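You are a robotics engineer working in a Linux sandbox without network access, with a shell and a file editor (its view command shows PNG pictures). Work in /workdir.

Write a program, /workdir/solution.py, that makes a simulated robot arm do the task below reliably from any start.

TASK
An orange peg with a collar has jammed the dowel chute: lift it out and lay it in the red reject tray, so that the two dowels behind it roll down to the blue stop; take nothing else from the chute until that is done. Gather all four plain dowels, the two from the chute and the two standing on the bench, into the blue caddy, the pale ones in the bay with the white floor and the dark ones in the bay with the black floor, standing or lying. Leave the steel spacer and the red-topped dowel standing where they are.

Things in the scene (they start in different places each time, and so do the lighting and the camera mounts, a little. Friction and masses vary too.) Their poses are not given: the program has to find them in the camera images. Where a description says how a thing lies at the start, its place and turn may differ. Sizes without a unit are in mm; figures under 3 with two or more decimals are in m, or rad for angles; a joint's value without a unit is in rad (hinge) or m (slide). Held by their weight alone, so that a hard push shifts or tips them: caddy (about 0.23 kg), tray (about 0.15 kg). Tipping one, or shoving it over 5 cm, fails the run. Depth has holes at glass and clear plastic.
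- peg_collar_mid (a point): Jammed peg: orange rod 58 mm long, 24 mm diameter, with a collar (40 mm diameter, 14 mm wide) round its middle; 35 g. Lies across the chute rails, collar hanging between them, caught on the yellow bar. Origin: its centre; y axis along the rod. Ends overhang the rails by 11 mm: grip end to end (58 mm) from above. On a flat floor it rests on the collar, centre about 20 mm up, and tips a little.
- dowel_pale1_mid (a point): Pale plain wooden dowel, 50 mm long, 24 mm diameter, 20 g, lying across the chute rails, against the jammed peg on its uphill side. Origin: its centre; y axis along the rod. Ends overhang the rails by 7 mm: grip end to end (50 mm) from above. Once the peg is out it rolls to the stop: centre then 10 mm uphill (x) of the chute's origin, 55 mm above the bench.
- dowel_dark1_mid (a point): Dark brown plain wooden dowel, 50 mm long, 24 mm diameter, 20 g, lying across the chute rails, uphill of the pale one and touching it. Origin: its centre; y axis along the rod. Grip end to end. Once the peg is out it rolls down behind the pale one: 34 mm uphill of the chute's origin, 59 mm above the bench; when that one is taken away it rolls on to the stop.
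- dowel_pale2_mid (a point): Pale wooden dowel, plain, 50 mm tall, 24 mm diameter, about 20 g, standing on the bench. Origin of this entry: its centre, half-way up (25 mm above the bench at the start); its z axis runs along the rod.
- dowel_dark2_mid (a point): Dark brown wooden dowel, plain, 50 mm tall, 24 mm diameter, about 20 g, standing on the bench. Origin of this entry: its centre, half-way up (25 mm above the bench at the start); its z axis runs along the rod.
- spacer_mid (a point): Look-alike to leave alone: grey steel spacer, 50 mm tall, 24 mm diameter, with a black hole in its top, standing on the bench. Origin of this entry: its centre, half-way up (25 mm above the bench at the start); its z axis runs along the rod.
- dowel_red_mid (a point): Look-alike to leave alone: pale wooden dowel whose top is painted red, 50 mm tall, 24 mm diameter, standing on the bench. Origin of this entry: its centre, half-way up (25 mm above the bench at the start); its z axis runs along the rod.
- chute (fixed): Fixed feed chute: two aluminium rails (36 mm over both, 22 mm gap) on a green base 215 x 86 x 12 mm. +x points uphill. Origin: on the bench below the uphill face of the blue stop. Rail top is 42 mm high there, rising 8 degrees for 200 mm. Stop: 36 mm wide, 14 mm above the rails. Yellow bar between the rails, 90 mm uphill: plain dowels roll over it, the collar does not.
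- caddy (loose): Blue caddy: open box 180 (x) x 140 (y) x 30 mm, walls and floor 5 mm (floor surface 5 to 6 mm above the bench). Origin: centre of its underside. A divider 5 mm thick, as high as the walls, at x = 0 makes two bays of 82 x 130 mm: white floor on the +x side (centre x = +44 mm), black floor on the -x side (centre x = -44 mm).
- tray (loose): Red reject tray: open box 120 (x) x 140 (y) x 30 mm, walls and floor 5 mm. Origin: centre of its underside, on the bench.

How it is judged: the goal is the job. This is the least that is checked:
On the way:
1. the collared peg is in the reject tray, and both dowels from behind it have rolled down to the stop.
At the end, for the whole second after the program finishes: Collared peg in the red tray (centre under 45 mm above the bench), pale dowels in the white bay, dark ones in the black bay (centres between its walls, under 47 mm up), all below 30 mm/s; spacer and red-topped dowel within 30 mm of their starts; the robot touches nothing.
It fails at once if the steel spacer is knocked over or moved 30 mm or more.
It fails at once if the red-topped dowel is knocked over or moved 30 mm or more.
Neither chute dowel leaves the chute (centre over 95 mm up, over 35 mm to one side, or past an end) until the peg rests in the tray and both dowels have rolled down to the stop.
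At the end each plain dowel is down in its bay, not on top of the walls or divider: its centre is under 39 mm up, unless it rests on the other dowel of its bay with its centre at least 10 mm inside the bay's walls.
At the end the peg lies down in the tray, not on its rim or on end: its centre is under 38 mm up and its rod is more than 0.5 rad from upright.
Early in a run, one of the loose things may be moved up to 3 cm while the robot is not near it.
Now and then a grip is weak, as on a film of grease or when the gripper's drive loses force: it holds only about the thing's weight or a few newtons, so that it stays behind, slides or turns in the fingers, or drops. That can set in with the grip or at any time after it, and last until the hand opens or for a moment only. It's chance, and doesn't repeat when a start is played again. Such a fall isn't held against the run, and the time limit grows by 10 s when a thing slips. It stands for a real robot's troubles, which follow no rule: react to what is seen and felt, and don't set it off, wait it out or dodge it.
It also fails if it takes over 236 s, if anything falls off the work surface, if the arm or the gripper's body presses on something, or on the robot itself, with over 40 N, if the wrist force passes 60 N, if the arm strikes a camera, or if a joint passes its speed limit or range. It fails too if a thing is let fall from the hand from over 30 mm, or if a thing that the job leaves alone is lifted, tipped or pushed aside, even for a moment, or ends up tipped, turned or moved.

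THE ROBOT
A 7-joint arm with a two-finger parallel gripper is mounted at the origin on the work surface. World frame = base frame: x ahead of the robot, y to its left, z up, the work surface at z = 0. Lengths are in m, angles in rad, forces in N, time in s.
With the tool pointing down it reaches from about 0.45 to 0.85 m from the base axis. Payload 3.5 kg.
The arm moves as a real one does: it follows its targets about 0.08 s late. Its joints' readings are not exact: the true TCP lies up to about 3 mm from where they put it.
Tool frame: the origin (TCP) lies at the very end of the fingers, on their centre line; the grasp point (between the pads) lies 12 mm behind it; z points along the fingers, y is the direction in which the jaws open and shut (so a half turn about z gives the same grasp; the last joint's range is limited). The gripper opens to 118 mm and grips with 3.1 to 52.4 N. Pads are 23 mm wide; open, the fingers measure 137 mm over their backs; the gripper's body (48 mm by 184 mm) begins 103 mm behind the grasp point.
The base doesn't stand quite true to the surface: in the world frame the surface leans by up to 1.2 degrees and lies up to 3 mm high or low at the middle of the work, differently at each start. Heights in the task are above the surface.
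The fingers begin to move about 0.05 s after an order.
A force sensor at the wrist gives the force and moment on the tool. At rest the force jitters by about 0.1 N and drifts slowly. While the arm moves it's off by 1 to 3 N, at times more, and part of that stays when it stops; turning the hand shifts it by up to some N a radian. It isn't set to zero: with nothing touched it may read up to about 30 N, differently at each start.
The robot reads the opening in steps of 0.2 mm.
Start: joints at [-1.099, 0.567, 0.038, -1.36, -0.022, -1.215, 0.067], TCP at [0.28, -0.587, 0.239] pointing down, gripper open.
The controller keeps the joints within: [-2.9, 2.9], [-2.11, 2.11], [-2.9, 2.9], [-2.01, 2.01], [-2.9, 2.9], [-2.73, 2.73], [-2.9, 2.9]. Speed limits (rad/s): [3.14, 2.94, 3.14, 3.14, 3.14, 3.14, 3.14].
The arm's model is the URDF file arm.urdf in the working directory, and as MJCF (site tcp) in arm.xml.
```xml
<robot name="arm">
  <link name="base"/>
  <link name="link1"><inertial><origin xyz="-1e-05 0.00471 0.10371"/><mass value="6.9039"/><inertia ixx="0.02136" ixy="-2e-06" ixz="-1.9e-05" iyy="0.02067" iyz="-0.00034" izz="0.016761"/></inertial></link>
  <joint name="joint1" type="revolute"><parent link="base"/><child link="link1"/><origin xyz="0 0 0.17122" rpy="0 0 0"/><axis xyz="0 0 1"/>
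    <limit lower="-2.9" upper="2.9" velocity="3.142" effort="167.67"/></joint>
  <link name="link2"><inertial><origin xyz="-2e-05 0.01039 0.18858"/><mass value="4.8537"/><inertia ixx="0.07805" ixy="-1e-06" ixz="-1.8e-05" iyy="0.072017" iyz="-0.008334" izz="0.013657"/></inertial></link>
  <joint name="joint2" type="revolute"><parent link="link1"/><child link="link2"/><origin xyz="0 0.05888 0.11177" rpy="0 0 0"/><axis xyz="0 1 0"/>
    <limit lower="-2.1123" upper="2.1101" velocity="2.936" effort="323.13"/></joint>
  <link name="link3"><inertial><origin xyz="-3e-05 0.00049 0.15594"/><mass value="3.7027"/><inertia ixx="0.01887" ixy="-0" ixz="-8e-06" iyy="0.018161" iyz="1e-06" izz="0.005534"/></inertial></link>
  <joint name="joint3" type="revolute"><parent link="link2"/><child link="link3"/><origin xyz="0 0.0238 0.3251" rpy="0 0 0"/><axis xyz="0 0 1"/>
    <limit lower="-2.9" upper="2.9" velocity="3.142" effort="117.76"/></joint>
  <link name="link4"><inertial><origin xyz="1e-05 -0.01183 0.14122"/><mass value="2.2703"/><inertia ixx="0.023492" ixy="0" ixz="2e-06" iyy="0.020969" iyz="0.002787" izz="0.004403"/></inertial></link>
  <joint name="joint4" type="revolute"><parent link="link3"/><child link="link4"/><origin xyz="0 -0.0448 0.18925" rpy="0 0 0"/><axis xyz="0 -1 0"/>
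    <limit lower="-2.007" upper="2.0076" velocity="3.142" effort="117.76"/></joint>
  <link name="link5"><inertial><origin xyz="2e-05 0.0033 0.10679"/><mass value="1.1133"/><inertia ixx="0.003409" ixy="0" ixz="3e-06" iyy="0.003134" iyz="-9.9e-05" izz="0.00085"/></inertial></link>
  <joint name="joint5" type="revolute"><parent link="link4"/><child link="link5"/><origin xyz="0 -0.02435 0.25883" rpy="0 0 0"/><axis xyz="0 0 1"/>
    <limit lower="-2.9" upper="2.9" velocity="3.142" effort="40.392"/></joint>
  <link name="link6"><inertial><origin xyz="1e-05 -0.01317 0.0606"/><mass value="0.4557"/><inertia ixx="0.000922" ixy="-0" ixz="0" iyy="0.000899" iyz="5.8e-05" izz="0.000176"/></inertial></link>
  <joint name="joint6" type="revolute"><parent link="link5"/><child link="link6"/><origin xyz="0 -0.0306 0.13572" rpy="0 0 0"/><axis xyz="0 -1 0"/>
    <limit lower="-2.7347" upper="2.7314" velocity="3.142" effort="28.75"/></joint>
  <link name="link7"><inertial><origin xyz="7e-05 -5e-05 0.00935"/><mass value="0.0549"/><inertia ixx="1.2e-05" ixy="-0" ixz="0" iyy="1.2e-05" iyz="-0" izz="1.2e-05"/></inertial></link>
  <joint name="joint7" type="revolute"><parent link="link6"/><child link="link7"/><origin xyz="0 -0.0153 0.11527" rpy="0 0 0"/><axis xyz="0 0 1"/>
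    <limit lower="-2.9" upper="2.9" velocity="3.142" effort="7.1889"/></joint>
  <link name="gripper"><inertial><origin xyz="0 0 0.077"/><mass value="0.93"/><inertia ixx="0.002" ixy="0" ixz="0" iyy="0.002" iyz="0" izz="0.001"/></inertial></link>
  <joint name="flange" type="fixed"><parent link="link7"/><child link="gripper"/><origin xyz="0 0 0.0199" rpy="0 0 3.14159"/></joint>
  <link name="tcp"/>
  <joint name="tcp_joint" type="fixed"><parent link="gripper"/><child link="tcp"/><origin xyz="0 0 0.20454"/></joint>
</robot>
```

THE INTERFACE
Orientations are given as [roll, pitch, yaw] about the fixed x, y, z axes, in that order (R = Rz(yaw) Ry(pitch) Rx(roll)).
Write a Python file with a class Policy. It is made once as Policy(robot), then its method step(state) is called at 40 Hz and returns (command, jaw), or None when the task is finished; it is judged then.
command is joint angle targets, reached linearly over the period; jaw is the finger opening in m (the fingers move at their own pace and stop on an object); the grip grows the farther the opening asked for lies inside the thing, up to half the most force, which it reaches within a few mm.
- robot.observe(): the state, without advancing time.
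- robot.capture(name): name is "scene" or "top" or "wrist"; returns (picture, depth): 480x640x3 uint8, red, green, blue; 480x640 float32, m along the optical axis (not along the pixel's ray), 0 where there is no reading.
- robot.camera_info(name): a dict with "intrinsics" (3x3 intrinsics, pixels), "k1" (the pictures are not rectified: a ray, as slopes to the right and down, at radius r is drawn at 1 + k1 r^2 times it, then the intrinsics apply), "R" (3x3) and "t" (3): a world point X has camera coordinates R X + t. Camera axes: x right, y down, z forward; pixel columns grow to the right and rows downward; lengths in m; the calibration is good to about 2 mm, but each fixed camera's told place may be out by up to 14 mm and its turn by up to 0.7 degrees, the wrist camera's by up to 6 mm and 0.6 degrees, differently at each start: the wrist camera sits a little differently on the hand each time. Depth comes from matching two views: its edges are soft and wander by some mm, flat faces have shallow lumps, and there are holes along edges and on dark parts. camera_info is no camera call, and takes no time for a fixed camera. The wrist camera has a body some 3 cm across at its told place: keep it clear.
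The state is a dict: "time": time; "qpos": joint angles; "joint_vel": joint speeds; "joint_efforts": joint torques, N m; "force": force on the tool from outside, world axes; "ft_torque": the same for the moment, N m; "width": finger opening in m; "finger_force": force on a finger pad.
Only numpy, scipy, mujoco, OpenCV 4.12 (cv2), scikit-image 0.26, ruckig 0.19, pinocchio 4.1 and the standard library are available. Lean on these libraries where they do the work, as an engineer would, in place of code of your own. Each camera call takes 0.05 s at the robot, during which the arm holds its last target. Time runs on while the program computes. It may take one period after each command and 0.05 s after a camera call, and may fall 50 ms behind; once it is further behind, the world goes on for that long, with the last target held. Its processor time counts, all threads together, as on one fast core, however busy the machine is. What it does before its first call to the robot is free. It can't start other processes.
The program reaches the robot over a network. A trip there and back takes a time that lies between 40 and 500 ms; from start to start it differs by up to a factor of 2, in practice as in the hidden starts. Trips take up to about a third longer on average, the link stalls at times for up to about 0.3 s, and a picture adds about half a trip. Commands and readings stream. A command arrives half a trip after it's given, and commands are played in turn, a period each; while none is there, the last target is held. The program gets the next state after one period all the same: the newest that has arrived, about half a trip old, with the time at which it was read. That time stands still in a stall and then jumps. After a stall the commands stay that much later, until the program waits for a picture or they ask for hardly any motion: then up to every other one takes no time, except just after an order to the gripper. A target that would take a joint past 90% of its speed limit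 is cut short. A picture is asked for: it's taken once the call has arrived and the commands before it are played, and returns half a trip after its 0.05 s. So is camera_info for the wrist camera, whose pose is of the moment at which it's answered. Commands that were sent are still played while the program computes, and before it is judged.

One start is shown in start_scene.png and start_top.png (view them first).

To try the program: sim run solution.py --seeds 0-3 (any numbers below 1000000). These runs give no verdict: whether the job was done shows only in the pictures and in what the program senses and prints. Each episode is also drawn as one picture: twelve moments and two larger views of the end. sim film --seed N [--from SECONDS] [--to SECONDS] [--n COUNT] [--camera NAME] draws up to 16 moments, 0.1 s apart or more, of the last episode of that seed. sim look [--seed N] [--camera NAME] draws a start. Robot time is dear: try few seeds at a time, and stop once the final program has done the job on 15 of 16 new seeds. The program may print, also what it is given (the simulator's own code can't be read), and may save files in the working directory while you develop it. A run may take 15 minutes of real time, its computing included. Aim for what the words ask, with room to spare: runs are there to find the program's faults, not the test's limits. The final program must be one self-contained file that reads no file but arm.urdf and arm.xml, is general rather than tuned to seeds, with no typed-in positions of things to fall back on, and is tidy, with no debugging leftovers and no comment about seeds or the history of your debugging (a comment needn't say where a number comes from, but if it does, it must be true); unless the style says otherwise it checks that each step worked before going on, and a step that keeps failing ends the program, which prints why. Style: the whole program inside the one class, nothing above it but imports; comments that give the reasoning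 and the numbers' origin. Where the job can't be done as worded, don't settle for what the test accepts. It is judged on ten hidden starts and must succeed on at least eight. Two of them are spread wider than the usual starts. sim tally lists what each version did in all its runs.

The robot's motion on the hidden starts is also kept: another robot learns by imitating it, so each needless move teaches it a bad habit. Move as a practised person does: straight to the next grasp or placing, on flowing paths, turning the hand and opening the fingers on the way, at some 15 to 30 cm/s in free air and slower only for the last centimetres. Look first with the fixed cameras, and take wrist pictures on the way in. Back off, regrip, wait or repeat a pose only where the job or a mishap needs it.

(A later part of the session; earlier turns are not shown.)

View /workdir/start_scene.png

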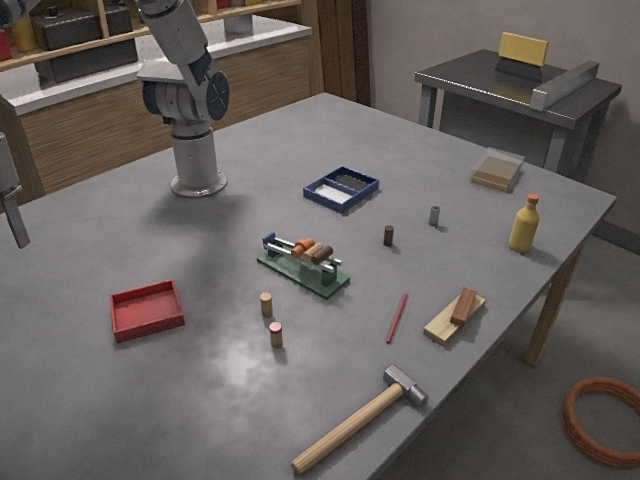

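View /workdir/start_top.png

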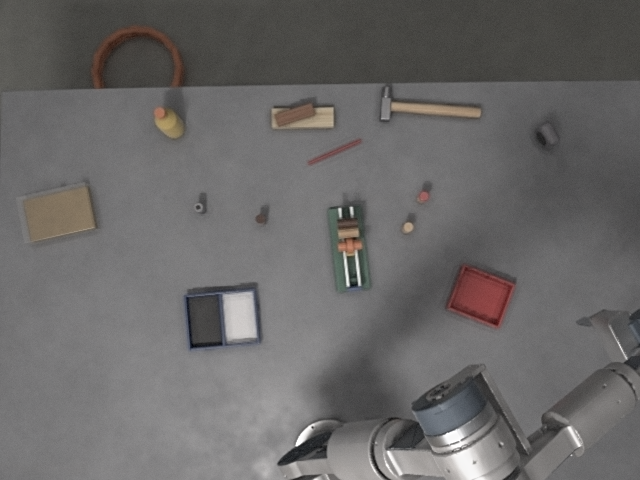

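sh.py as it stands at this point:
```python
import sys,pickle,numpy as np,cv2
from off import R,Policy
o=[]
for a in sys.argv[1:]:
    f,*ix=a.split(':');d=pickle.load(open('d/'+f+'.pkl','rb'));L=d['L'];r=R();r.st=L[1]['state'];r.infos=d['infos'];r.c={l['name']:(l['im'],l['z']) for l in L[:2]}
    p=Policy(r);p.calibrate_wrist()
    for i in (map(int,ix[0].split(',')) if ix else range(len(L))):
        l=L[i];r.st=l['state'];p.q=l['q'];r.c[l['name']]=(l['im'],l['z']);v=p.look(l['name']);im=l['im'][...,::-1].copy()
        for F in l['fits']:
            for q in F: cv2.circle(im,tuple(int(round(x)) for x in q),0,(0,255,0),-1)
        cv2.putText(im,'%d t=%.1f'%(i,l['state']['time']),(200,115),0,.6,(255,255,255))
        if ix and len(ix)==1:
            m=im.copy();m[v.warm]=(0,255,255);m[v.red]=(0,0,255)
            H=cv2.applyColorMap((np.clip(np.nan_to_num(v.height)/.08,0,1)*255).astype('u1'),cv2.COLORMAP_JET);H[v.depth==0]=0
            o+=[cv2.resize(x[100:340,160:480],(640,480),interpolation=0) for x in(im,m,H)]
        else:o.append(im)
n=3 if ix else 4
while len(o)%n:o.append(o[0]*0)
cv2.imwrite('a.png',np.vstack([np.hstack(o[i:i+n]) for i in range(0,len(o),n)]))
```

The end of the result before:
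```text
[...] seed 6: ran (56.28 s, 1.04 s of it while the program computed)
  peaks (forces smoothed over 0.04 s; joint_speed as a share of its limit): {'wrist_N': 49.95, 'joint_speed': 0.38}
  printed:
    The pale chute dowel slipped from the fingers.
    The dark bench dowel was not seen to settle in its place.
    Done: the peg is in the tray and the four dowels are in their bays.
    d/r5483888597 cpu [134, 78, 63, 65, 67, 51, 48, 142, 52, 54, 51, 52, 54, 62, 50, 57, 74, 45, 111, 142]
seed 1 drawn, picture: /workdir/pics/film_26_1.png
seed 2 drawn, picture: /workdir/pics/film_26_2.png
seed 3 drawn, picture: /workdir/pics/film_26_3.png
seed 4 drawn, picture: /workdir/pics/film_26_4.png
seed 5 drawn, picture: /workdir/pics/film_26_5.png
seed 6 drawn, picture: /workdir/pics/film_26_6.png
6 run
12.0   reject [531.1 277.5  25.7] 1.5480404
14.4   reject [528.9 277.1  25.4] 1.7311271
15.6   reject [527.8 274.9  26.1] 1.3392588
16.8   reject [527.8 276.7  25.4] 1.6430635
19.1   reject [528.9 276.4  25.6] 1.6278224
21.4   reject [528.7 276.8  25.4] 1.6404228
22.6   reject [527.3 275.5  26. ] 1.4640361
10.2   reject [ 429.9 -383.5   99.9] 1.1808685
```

```bash
cd /workdir; cat > f.py <<'E'
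import sys,pickle,numpy as np
np.set_printoptions(precision=1,suppress=True,linewidth=170)
for f in sys.argv[1:]:
    T=pickle.load(open('d/'+f+'.pkl','rb'))['T'];F=T[:,8:11]-T[0,8:11];print(f)
    for i in np.nonzero(np.linalg.norm(F,axis=1)>9)[0][::2]:print('%.2f'%T[i,0],T[i,1:4]*1000,T[i,5:7]*1000,'%.1f'%T[i,7],F[i])
E
python3 f.py r5451944528 r5483888597 r5442074836; cat d/r5451944528.txt d/r5483888597.txt; python3 sh.py r5451944528:2,3,4 r5430798622:5
```

View /workdir/a.png

```text
r5451944528
48.24 [ 408.2 -272.2   17.5] [33.5 23.5] 26.2 [ 2.8  1.3 45. ]
48.30 [ 408.2 -272.2   17.5] [33.5 23.5] 26.2 [ 0.9  3.  35.8]
48.35 [ 408.2 -272.2   17.5] [33.5 23.5] 26.3 [-2.3  4.5 37.4]
48.40 [ 408.2 -272.2   17.5] [33.5 23.5] 26.2 [-0.7  3.  35. ]
48.45 [ 408.2 -272.2   17.5] [33.5 23.5] 26.2 [-2.7  7.5 51.8]
r5483888597
51.25 [471.6 456.5  17. ] [20.  23.5] 26.2 [-1.3  1.4 11. ]
51.31 [471.6 456.5  18.5] [20.  23.5] 26.2 [-7.8 -4.4 39.6]
51.35 [471.6 456.5  22.2] [20.  23.5] 26.2 [-3.1 -4.7 35.1]
51.41 [471.6 456.5  27.2] [20.  23.5] 26.2 [-6.3 -7.  55.8]
51.46 [471.6 456.5  30.9] [20.  23.5] 26.2 [-4.5 -5.9 44.9]
51.51 [471.6 456.5  32.4] [20.  23.5] 26.2 [-3.6 -7.3 49.4]
51.55 [471.6 456.5  32.5] [33.5 23.5] 26.2 [-3.4 -7.2 47.9]
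51.61 [471.6 456.5  32.5] [33.5 23.5] 26.2 [-3.1 -7.2 48. ]
51.66 [471.6 456.5  32.5] [33.5 23.5] 26.2 [ 0.8 -3.4 10.9]
r5442074836
37.22 [438.2 -27.1  44.7] [46.  50.1] 7.5 [-3.4 15.8 11.1]
37.26 [438.2 -27.1  45.4] [46.  49.8] 26.2 [-3.3  6.9 15. ]
37.32 [438.2 -27.1  47.2] [46.  49.8] 26.2 [-2.9  7.7 15.1]
37.37 [438.2 -27.1  50.7] [46.  49.8] 26.2 [-3.   7.5 14.9]
37.42 [438.2 -27.1  56.4] [46.  49.8] 26.2 [-3.2  7.5 14.8]
37.47 [438.2 -27.1  63.8] [46.  49.8] 26.2 [-2.9  7.3 14.8]
37.51 [438.2 -27.1  72.6] [46.  49.8] 26.2 [-3.1  7.4 14.8]
37.55 [438.2 -27.2  82. ] [46.  49.8] 26.2 [-2.8  7.  14.6]
37.64 [438.2 -28.1  96.3] [46.  49.8] 26.1 [ 5.1  8.7 -9. ]
37.69 [438.3 -29.7 105. ] [46.  49.9] 26.1 [  5.   12.4 -12.4]
0.8 grasp peg [568.6  47.3  53.3  -7.8] [ 0.  0. -7.] w 0.058 0.078 room 49.7
4.4   rod peg 0.075 off [10.9 -2.3  2.3] h 57.7 az 1.00 ov 0.00 chute [118.2  -0.8] box [-263.7  292.3]
4.4 colours {'peg': [15.52, 0.42, -0.03], 'pale': [30.0, 0.3, 0.2], 'dark': [19.0, 0.36, -0.5]}
4.4 grasp peg [579.6  45.1  58.6  22.2] [ 0.  0. -4.] w 0.04 0.06 room -5.5
5.5   rod peg 0.25 off [23.7 -3.6 37.1] h 67.6 az 0.00 ov 0.08 chute [104.8   0.4] box [-250.6  289.8]
5.5 grasp peg [577.5  45.8  67.   -8.2] [ 0.  0. -7.] w 0.058 0.078 room 54.6
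6.4   rod peg 0.075 off [  2.9  -1.7 -10.8] h 57.8 az 1.00 ov 0.03 chute [107.9  -0.8] box [-253.5  291.3]
7.0   rod peg 0.075 off [-2.2  1.4  9.8] h 67.6 az -0.01 ov 0.07 chute [105.5   0.3] box [-251.2  290. ]
7.6   rod peg 0.075 off [-0.4  0.2 -0. ] h 67.5 az -0.01 ov 0.07 chute [105.    0.5] box [-250.8  289.7]
7.6 grasp peg [577.7  45.8  66.   -7.9] [ 0.  0. -7.] w 0.058 0.078 room 14.0
9.2 place [350.4 344.7  31.5  -7.9] held [-0.1 -0.  -7.5] w 57.9 F 26.2
11.8   box tray [-17.6  12.4] -0.2
11.8   rod peg 0.045 off [ 1.9 -1.2  0.6] h 111.0 az -0.01 ov 0.10 chute  box [-32.   12.7]
11.8 place [332.7 357.1  29.   -7.9] held [ 1.1  0.  -7.4] w 57.9 F 26.2
13.6   rod peg 0.036 off [-0.9  0.1 -5.7] h 24.2 az 0.01 ov 0.42 chute  box [-12.1   0. ]
13.6 grasp pale bench dowel [580.2 234.9  14.   -7.9] [ 0.  0. -4.] w 0.024 0.044 room 28.7
16.0   rod pale 0.075 off [-3.4  5.3 10.9] h 24.3 az 1.00 ov 0.02 chute  box [-585.5  -97.9]
16.0 grasp pale bench dowel [576.8 240.3  24.9 -17.9] [ 0.  0. -4.] w 0.024 0.044 room 24.9
17.7 place [ 335.8 -344.2   41.9  -27.7] held [-0.3  0.  -4.3] w 23.5 F 24.1
21.3   box caddy [-1.1 -3.4] -0.1
21.3   rod pale 0.045 off [-0.3  1.   1.1] h 107.6 az 1.00 ov 0.14 chute  box [ 39.8 -41.5]
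21.3 place [ 334.7 -347.4   38.9  -27.7] held [-0.1  0.  -5. ] w 23.5 F 26.2
22.9   rod pale 0.036 off [-1.2 -2.3 -5.5] h 29.4 az 1.00 ov 0.07 chute  box [ 46.6 -40.1]
22.9 grasp dark chute dowel [513.2  54.2  46.8  -7.8] [ 5.9 -0.8 -7. ] w 0.05 0.07 room 6.5
25.7   rod dark 0.075 off [3.4 0.6 9.8] h 58.1 az 0.01 ov 0.55 chute [37.3  1.1] box [-394.7  -71.9]
25.7   rod dark 0.06 off [0. 0. 0.] h 58.1 az 0.01 ov 0.55 chute [37.3  1.1] box [-394.7  -71.9]
25.7   rod pale 0.06 off [ 4.6  0.1 10.5] h 54.8 az 0.00 ov 0.14 chute [14.6  0.8] box [-386.6  -93.1]
25.7 grasp dark chute dowel [516.6  54.8  56.6  -8.3] [ 5.9 -0.9 -7. ] w 0.05 0.07 room 4.3
27.4 place [ 372.1 -267.7   23.5  -27.7] held [-6.1  0.  -7.5] w 49.8 F 26.2
29.9   box caddy [-1.1  3.3] 0.2
29.9   rod dark 0.045 off [0.8 0.2 1.8] h 111.0 az -0.00 ov 0.08 chute  box [-42.3 -46.8]
29.9 place [ 370.7 -264.4   21.2  -27.5] held [-5.9 -0.  -7.9] w 49.8 F 26.2
31.5   rod dark 0.036 off [-4.3 -7.9 -4.6] h 15.4 az -0.01 ov 0.04 chute  box [-35. -50.]
31.5 grasp pale chute dowel [488.1  58.4  53.7  -6.2] [ 0.  0. -7.] w 0.05 0.07 room 1000.0
34.1   rod pale 0.075 off [-1.2  0.5 -0.8] h 54.8 az 0.02 ov 0.44 chute [13.3  1.1] box [-384.4  -90.4]
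34.1 grasp pale chute dowel [486.9  58.9  52.9  -8.5] [ 0.  0. -7.] w 0.05 0.07 room 9.0
35.6 place [ 381.6 -364.8   23.3   32.5] held [-0.6  0.  -7. ] w 49.9 F 26.2
38.6   box caddy [ 1.6 -3.2] 0.4
38.6   rod pale 0.045 off [0.2 1.4 1.6] h 107.9 az 0.00 ov 0.01 chute  box [37.2  8. ]
38.6 place [ 385.2 -373.4   22.7   32.5] held [-0.4 -0.  -7.8] w 49.9 F 26.2
40.4   rod pale 0.036 off [ 1.4 -1.8 -5.3] h 16.3 az 0.01 ov 0.00 chute  box [45.3 17.8]
40.4 grasp dark bench dowel [ 598.  -182.    14.9   32.5] [ 0.  0. -4.] w 0.024 0.044 room 49.4
42.7   rod dark 0.075 off [ 9.8 -2.7 11.4] h 24.5 az 1.00 ov 0.52 chute  box [-225.5  128. ]
42.7 grasp dark bench dowel [ 607.8 -184.7   26.3   32.5] [ 0.  0. -4.] w 0.024 0.044 room 43.3
44.5 place [ 434.3 -295.2   40.4   32.5] held [-0.3  0.  -4.4] w 23.5 F 26.2
46.5   box caddy [-2.   1.6] -0.8
46.5   rod dark 0.045 off [ -2.4 -14.5  15.5] h 122.0 az 0.01 ov 0.01 chute  box [-33.7  30.4]
46.5 place [ 408.2 -272.2   17.5   62.1] held [-11.6   0.  -18.5] w 23.8 F 3.9
48.8   rod dark 0.036 off [5.1 6.8 1.2] h 29.6 az 1.00 ov 0.60 chute  box [-52.8  -6.7]
50.0   rod pale 0.16 off [ -3.8 -47.3 -13.5] h 16.4 az 0.01 ov 0.00 chute  box [43.6 18.8]
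50.0   rod pale 0.16 off [-56.  -21.3   0.5] h 29.6 az 1.00 ov 0.00 chute  box [ 45.  -39.5]
50.0   rod dark 0.16 off [-16.   78.2 -13.6] h 16.2 az 0.02 ov 0.07 chute  box [-61.6 -50.7]
50.0   rod dark 0.16 off [18.2 51.6 -0.9] h 29.4 az 1.00 ov 0.15 chute  box [-54.1  -8.1]
50.7   rod pale 0.16 off [ -4.8 -48.1 -13.5] h 16.4 az 0.02 ov 0.00 chute  box [44.7 18.3]
50.7   rod dark 0.16 off [-25.2  61.3 -13.4] h 16.3 az -0.01 ov 0.52 chute  box [-42.4 -50.9]
50.7   rod dark 0.16 off [17.  50.9 -0.8] h 29.5 az 1.00 ov 0.25 chute  box [-53.   -8.8]
51.2   rod pale 0.16 off [ -5.3 -48.5 -13.5] h 16.4 az 0.01 ov 0.00 chute  box [45.4 18. ]
51.2   rod dark 0.16 off [-25.5  61.7 -13.2] h 16.4 az -0.01 ov 0.50 chute  box [-42.6 -51.3]
51.2   rod dark 0.16 off [16.3 50.4 -0.8] h 29.5 az 1.00 ov 0.12 chute  box [-52.2  -9.2]
0.8 grasp peg [ 570.6 -138.4   73.5   -1.5] [ 0.  0. -7.] w 0.058 0.078 room 49.7
3.8   rod peg 0.075 off [ 1.7  7.5 -9.7] h 67.9 az -0.00 ov 0.11 chute [108.5   7.6] box [221.1  19.1]
3.8 colours {'peg': [19.53, 0.47, 0.27], 'pale': [27.87, 0.28, 0.28], 'dark': [17.62, 0.26, -0.35]}
3.8 grasp peg [ 572.2 -130.8   63.8   -3. ] [ 0.  0. -7.] w 0.058 0.078 room 12.9
5.5 place [ 384.5 -231.1   29.1   -3. ] held [-0.3  0.  -7.3] w 57.9 F 26.2
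7.5   box tray [-22.5  -6.5] -1.5
7.5   rod peg 0.045 off [1.9 0.7 2.3] h 111.9 az -0.00 ov 0.13 chute  box [29.  -2.7]
7.5 place [ 362.  -237.7   26.3   -3. ] held [-0.  0. -8.] w 57.9 F 26.2
9.4   rod peg 0.036 off [-0.8 -1.3 -4.5] h 24.8 az 0.03 ov 0.36 chute  box [ 2.8 -0.9]
9.4 grasp pale bench dowel [ 648.  -239.8   22.3   -3. ] [ 0.  0. -4.] w 0.024 0.044 room 1000.0
11.8   rod pale 0.075 off [1.6 3.6 1.2] h 24.7 az 1.00 ov 0.04 chute  box [ 640.9 -134. ]
11.8 grasp pale bench dowel [ 649.6 -236.2   23.5   -3. ] [ 0.  0. -4.] w 0.024 0.044 room 51.7
13.5 place [443.4 331.7  39.9  28.9] held [-0.3  0.  -4.3] w 23.5 F 26.2
17.1   box caddy [1.  2.7] -0.7
17.1   rod pale 0.045 off [-0.8 -1.7 -0.2] h 107.1 az 1.00 ov 0.10 chute  box [ 47.5 -43.4]
17.1 place [443.7 334.6  37.2  28.9] held [-0.7  0.  -4.4] w 23.5 F 26.2
18.6   rod pale 0.036 off [ 0.4 -1.8 -5. ] h 29.9 az 1.00 ov 0.14 chute  box [ 45.7 -41.2]
18.6 grasp dark chute dowel [ 505.2 -129.1   54.9   -1.5] [ 6.  -0.2 -7. ] w 0.05 0.07 room 6.5
21.7   rod dark 0.075 off [5.3 1.6 0. ] h 58.6 az 0.01 ov 0.56 chute [39.3  1.7] box [ 479.7 -205. ]
21.7   rod dark 0.06 off [0. 0. 0.] h 58.6 az 0.01 ov 0.56 chute [39.3  1.7] box [ 479.7 -205. ]
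21.7   rod pale 0.06 off [6.4 1.5 0.5] h 55.0 az -0.02 ov 0.17 chute [16.4  1.6] box [ 468.5 -224.9]
21.7 grasp dark chute dowel [ 510.6 -127.6   54.9   -2.8] [ 6.  -0.3 -7. ] w 0.05 0.07 room 4.5
23.4 place [426.8 425.4  24.  -31.8] held [-6.1  0.  -7.5] w 49.8 F 26.3
26.8   box caddy [1. 1.] 0.0
26.8   rod dark 0.045 off [-0.7 -0.6  2.1] h 112.2 az 0.01 ov 0.12 chute  box [-48.8 -17.3]
26.8 place [427.8 426.3  20.6 -31.8] held [-6.7 -0.  -8.2] w 49.8 F 26.2
28.4   rod dark 0.036 off [ 0.3  0.3 -4.4] h 16.6 az -0.01 ov 0.25 chute  box [-50.  -14.9]
28.4 grasp pale chute dowel [ 481.7 -126.8   51.8   -0.6] [ 0.  0. -7.] w 0.05 0.07 room 1000.0
31.9   rod pale 0.075 off [-1.1 -0.1 -0.5] h 55.1 az -0.01 ov 0.58 chute [15.3  1.5] box [ 468.3 -227.6]
31.9 grasp pale chute dowel [ 480.6 -127.    51.3   -2.4] [ 0.  0. -7.] w 0.05 0.07 room 9.6
33.4 place [496.  358.6  21.9 -31.7] held [-0.5 -0.  -7.1] w 49.9 F 26.2
35.1   rod pale 0.25 off [ -3.9 -51.3  24.8] h 55.2 az 0.02 ov 0.48 chute [13.  -1.3] box [ 469.6 -231. ]
35.1 grasp pale chute dowel [ 478.3 -129.7   51.2   -2.4] [ 0.  0. -7.] w 0.05 0.07 room 1000.0
36.4   rod pale 0.075 off [0.4 0.  0.1] h 55.0 az 0.01 ov 0.55 chute [13.4 -1.3] box [ 469.8 -230.7]
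36.4 grasp pale chute dowel [ 478.6 -129.7   51.3   -3.1] [ 0.  0. -7.] w 0.05 0.07 room 9.2
37.9 place [496.  358.6  23.5 -31.7] held [-0.3 -0.  -6.9] w 49.9 F 26.3
41.0   box caddy [1.8 0.1] -0.1
41.0   rod pale 0.045 off [ 0.2 -1.1  1.3] h 109.6 az 0.01 ov 0.02 chute  box [48. 14.]
41.0 place [495.9 362.1  21.3 -31.7] held [ 1.2 -0.  -7.7] w 49.9 F 26.2
42.5   rod pale 0.036 off [ 0.1  1.  -6. ] h 16.6 az 0.01 ov 0.05 chute  box [44.3 17.2]
42.5 grasp dark bench dowel [570.7 139.2  21.5 -31.7] [ 0.  0. -4.] w 0.024 0.044 room 69.9
44.8   rod dark 0.075 off [-0.9  1.8  2.5] h 24.8 az 1.00 ov 0.69 chute  box [273.9 -23.2]
44.8 grasp dark bench dowel [569.8 140.9  24.  -31.7] [ 0.  0. -4.] w 0.024 0.044 room 68.3
46.4 place [472.5 431.3  37.8 -61.8] held [-0.2  0.  -4.4] w 23.5 F 26.2
48.9   box caddy [-1.5  1.9] 0.4
48.9   rod dark 0.045 off [ 0.7 -1.6 16.2] h 120.8 az -0.01 ov 0.07 chute  box [-23.9  28.5]
48.9 place [471.6 456.5  16.9  13.6] held [ -0.3  -0.  -19.6] w 23.5 F 26.2
52.1   rod dark 0.036 off [-2.8 -0.8  0.3] h 43.6 az -0.01 ov 0.02 chute  box [-48.7  36.9]
53.6   rod dark 0.25 off [-50.6 -28.2 -12.4] h 16.7 az 0.00 ov 0.36 chute  box [-47.5 -17.9]
53.6   rod dark 0.25 off [-4.1 -2.4 -0.1] h 29.8 az 1.00 ov 0.45 chute  box [-47.9  35.3]
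54.7   rod pale 0.16 off [ 36.9 -35.3 -14.3] h 16.5 az 0.02 ov 0.09 chute  box [48.6 15.6]
54.7   rod pale 0.16 off [-16.1 -63.3   0.2] h 30.0 az 1.00 ov 0.07 chute  box [ 47.9 -44.4]
54.7   rod dark 0.16 off [-38.1  33.5 -12.6] h 16.6 az -0.01 ov 0.15 chute  box [-47.7 -17.4]
54.7   rod dark 0.16 off [ 8.6 59.2 -0.4] h 29.6 az 1.00 ov 0.56 chute  box [-47.9  35.8]
```

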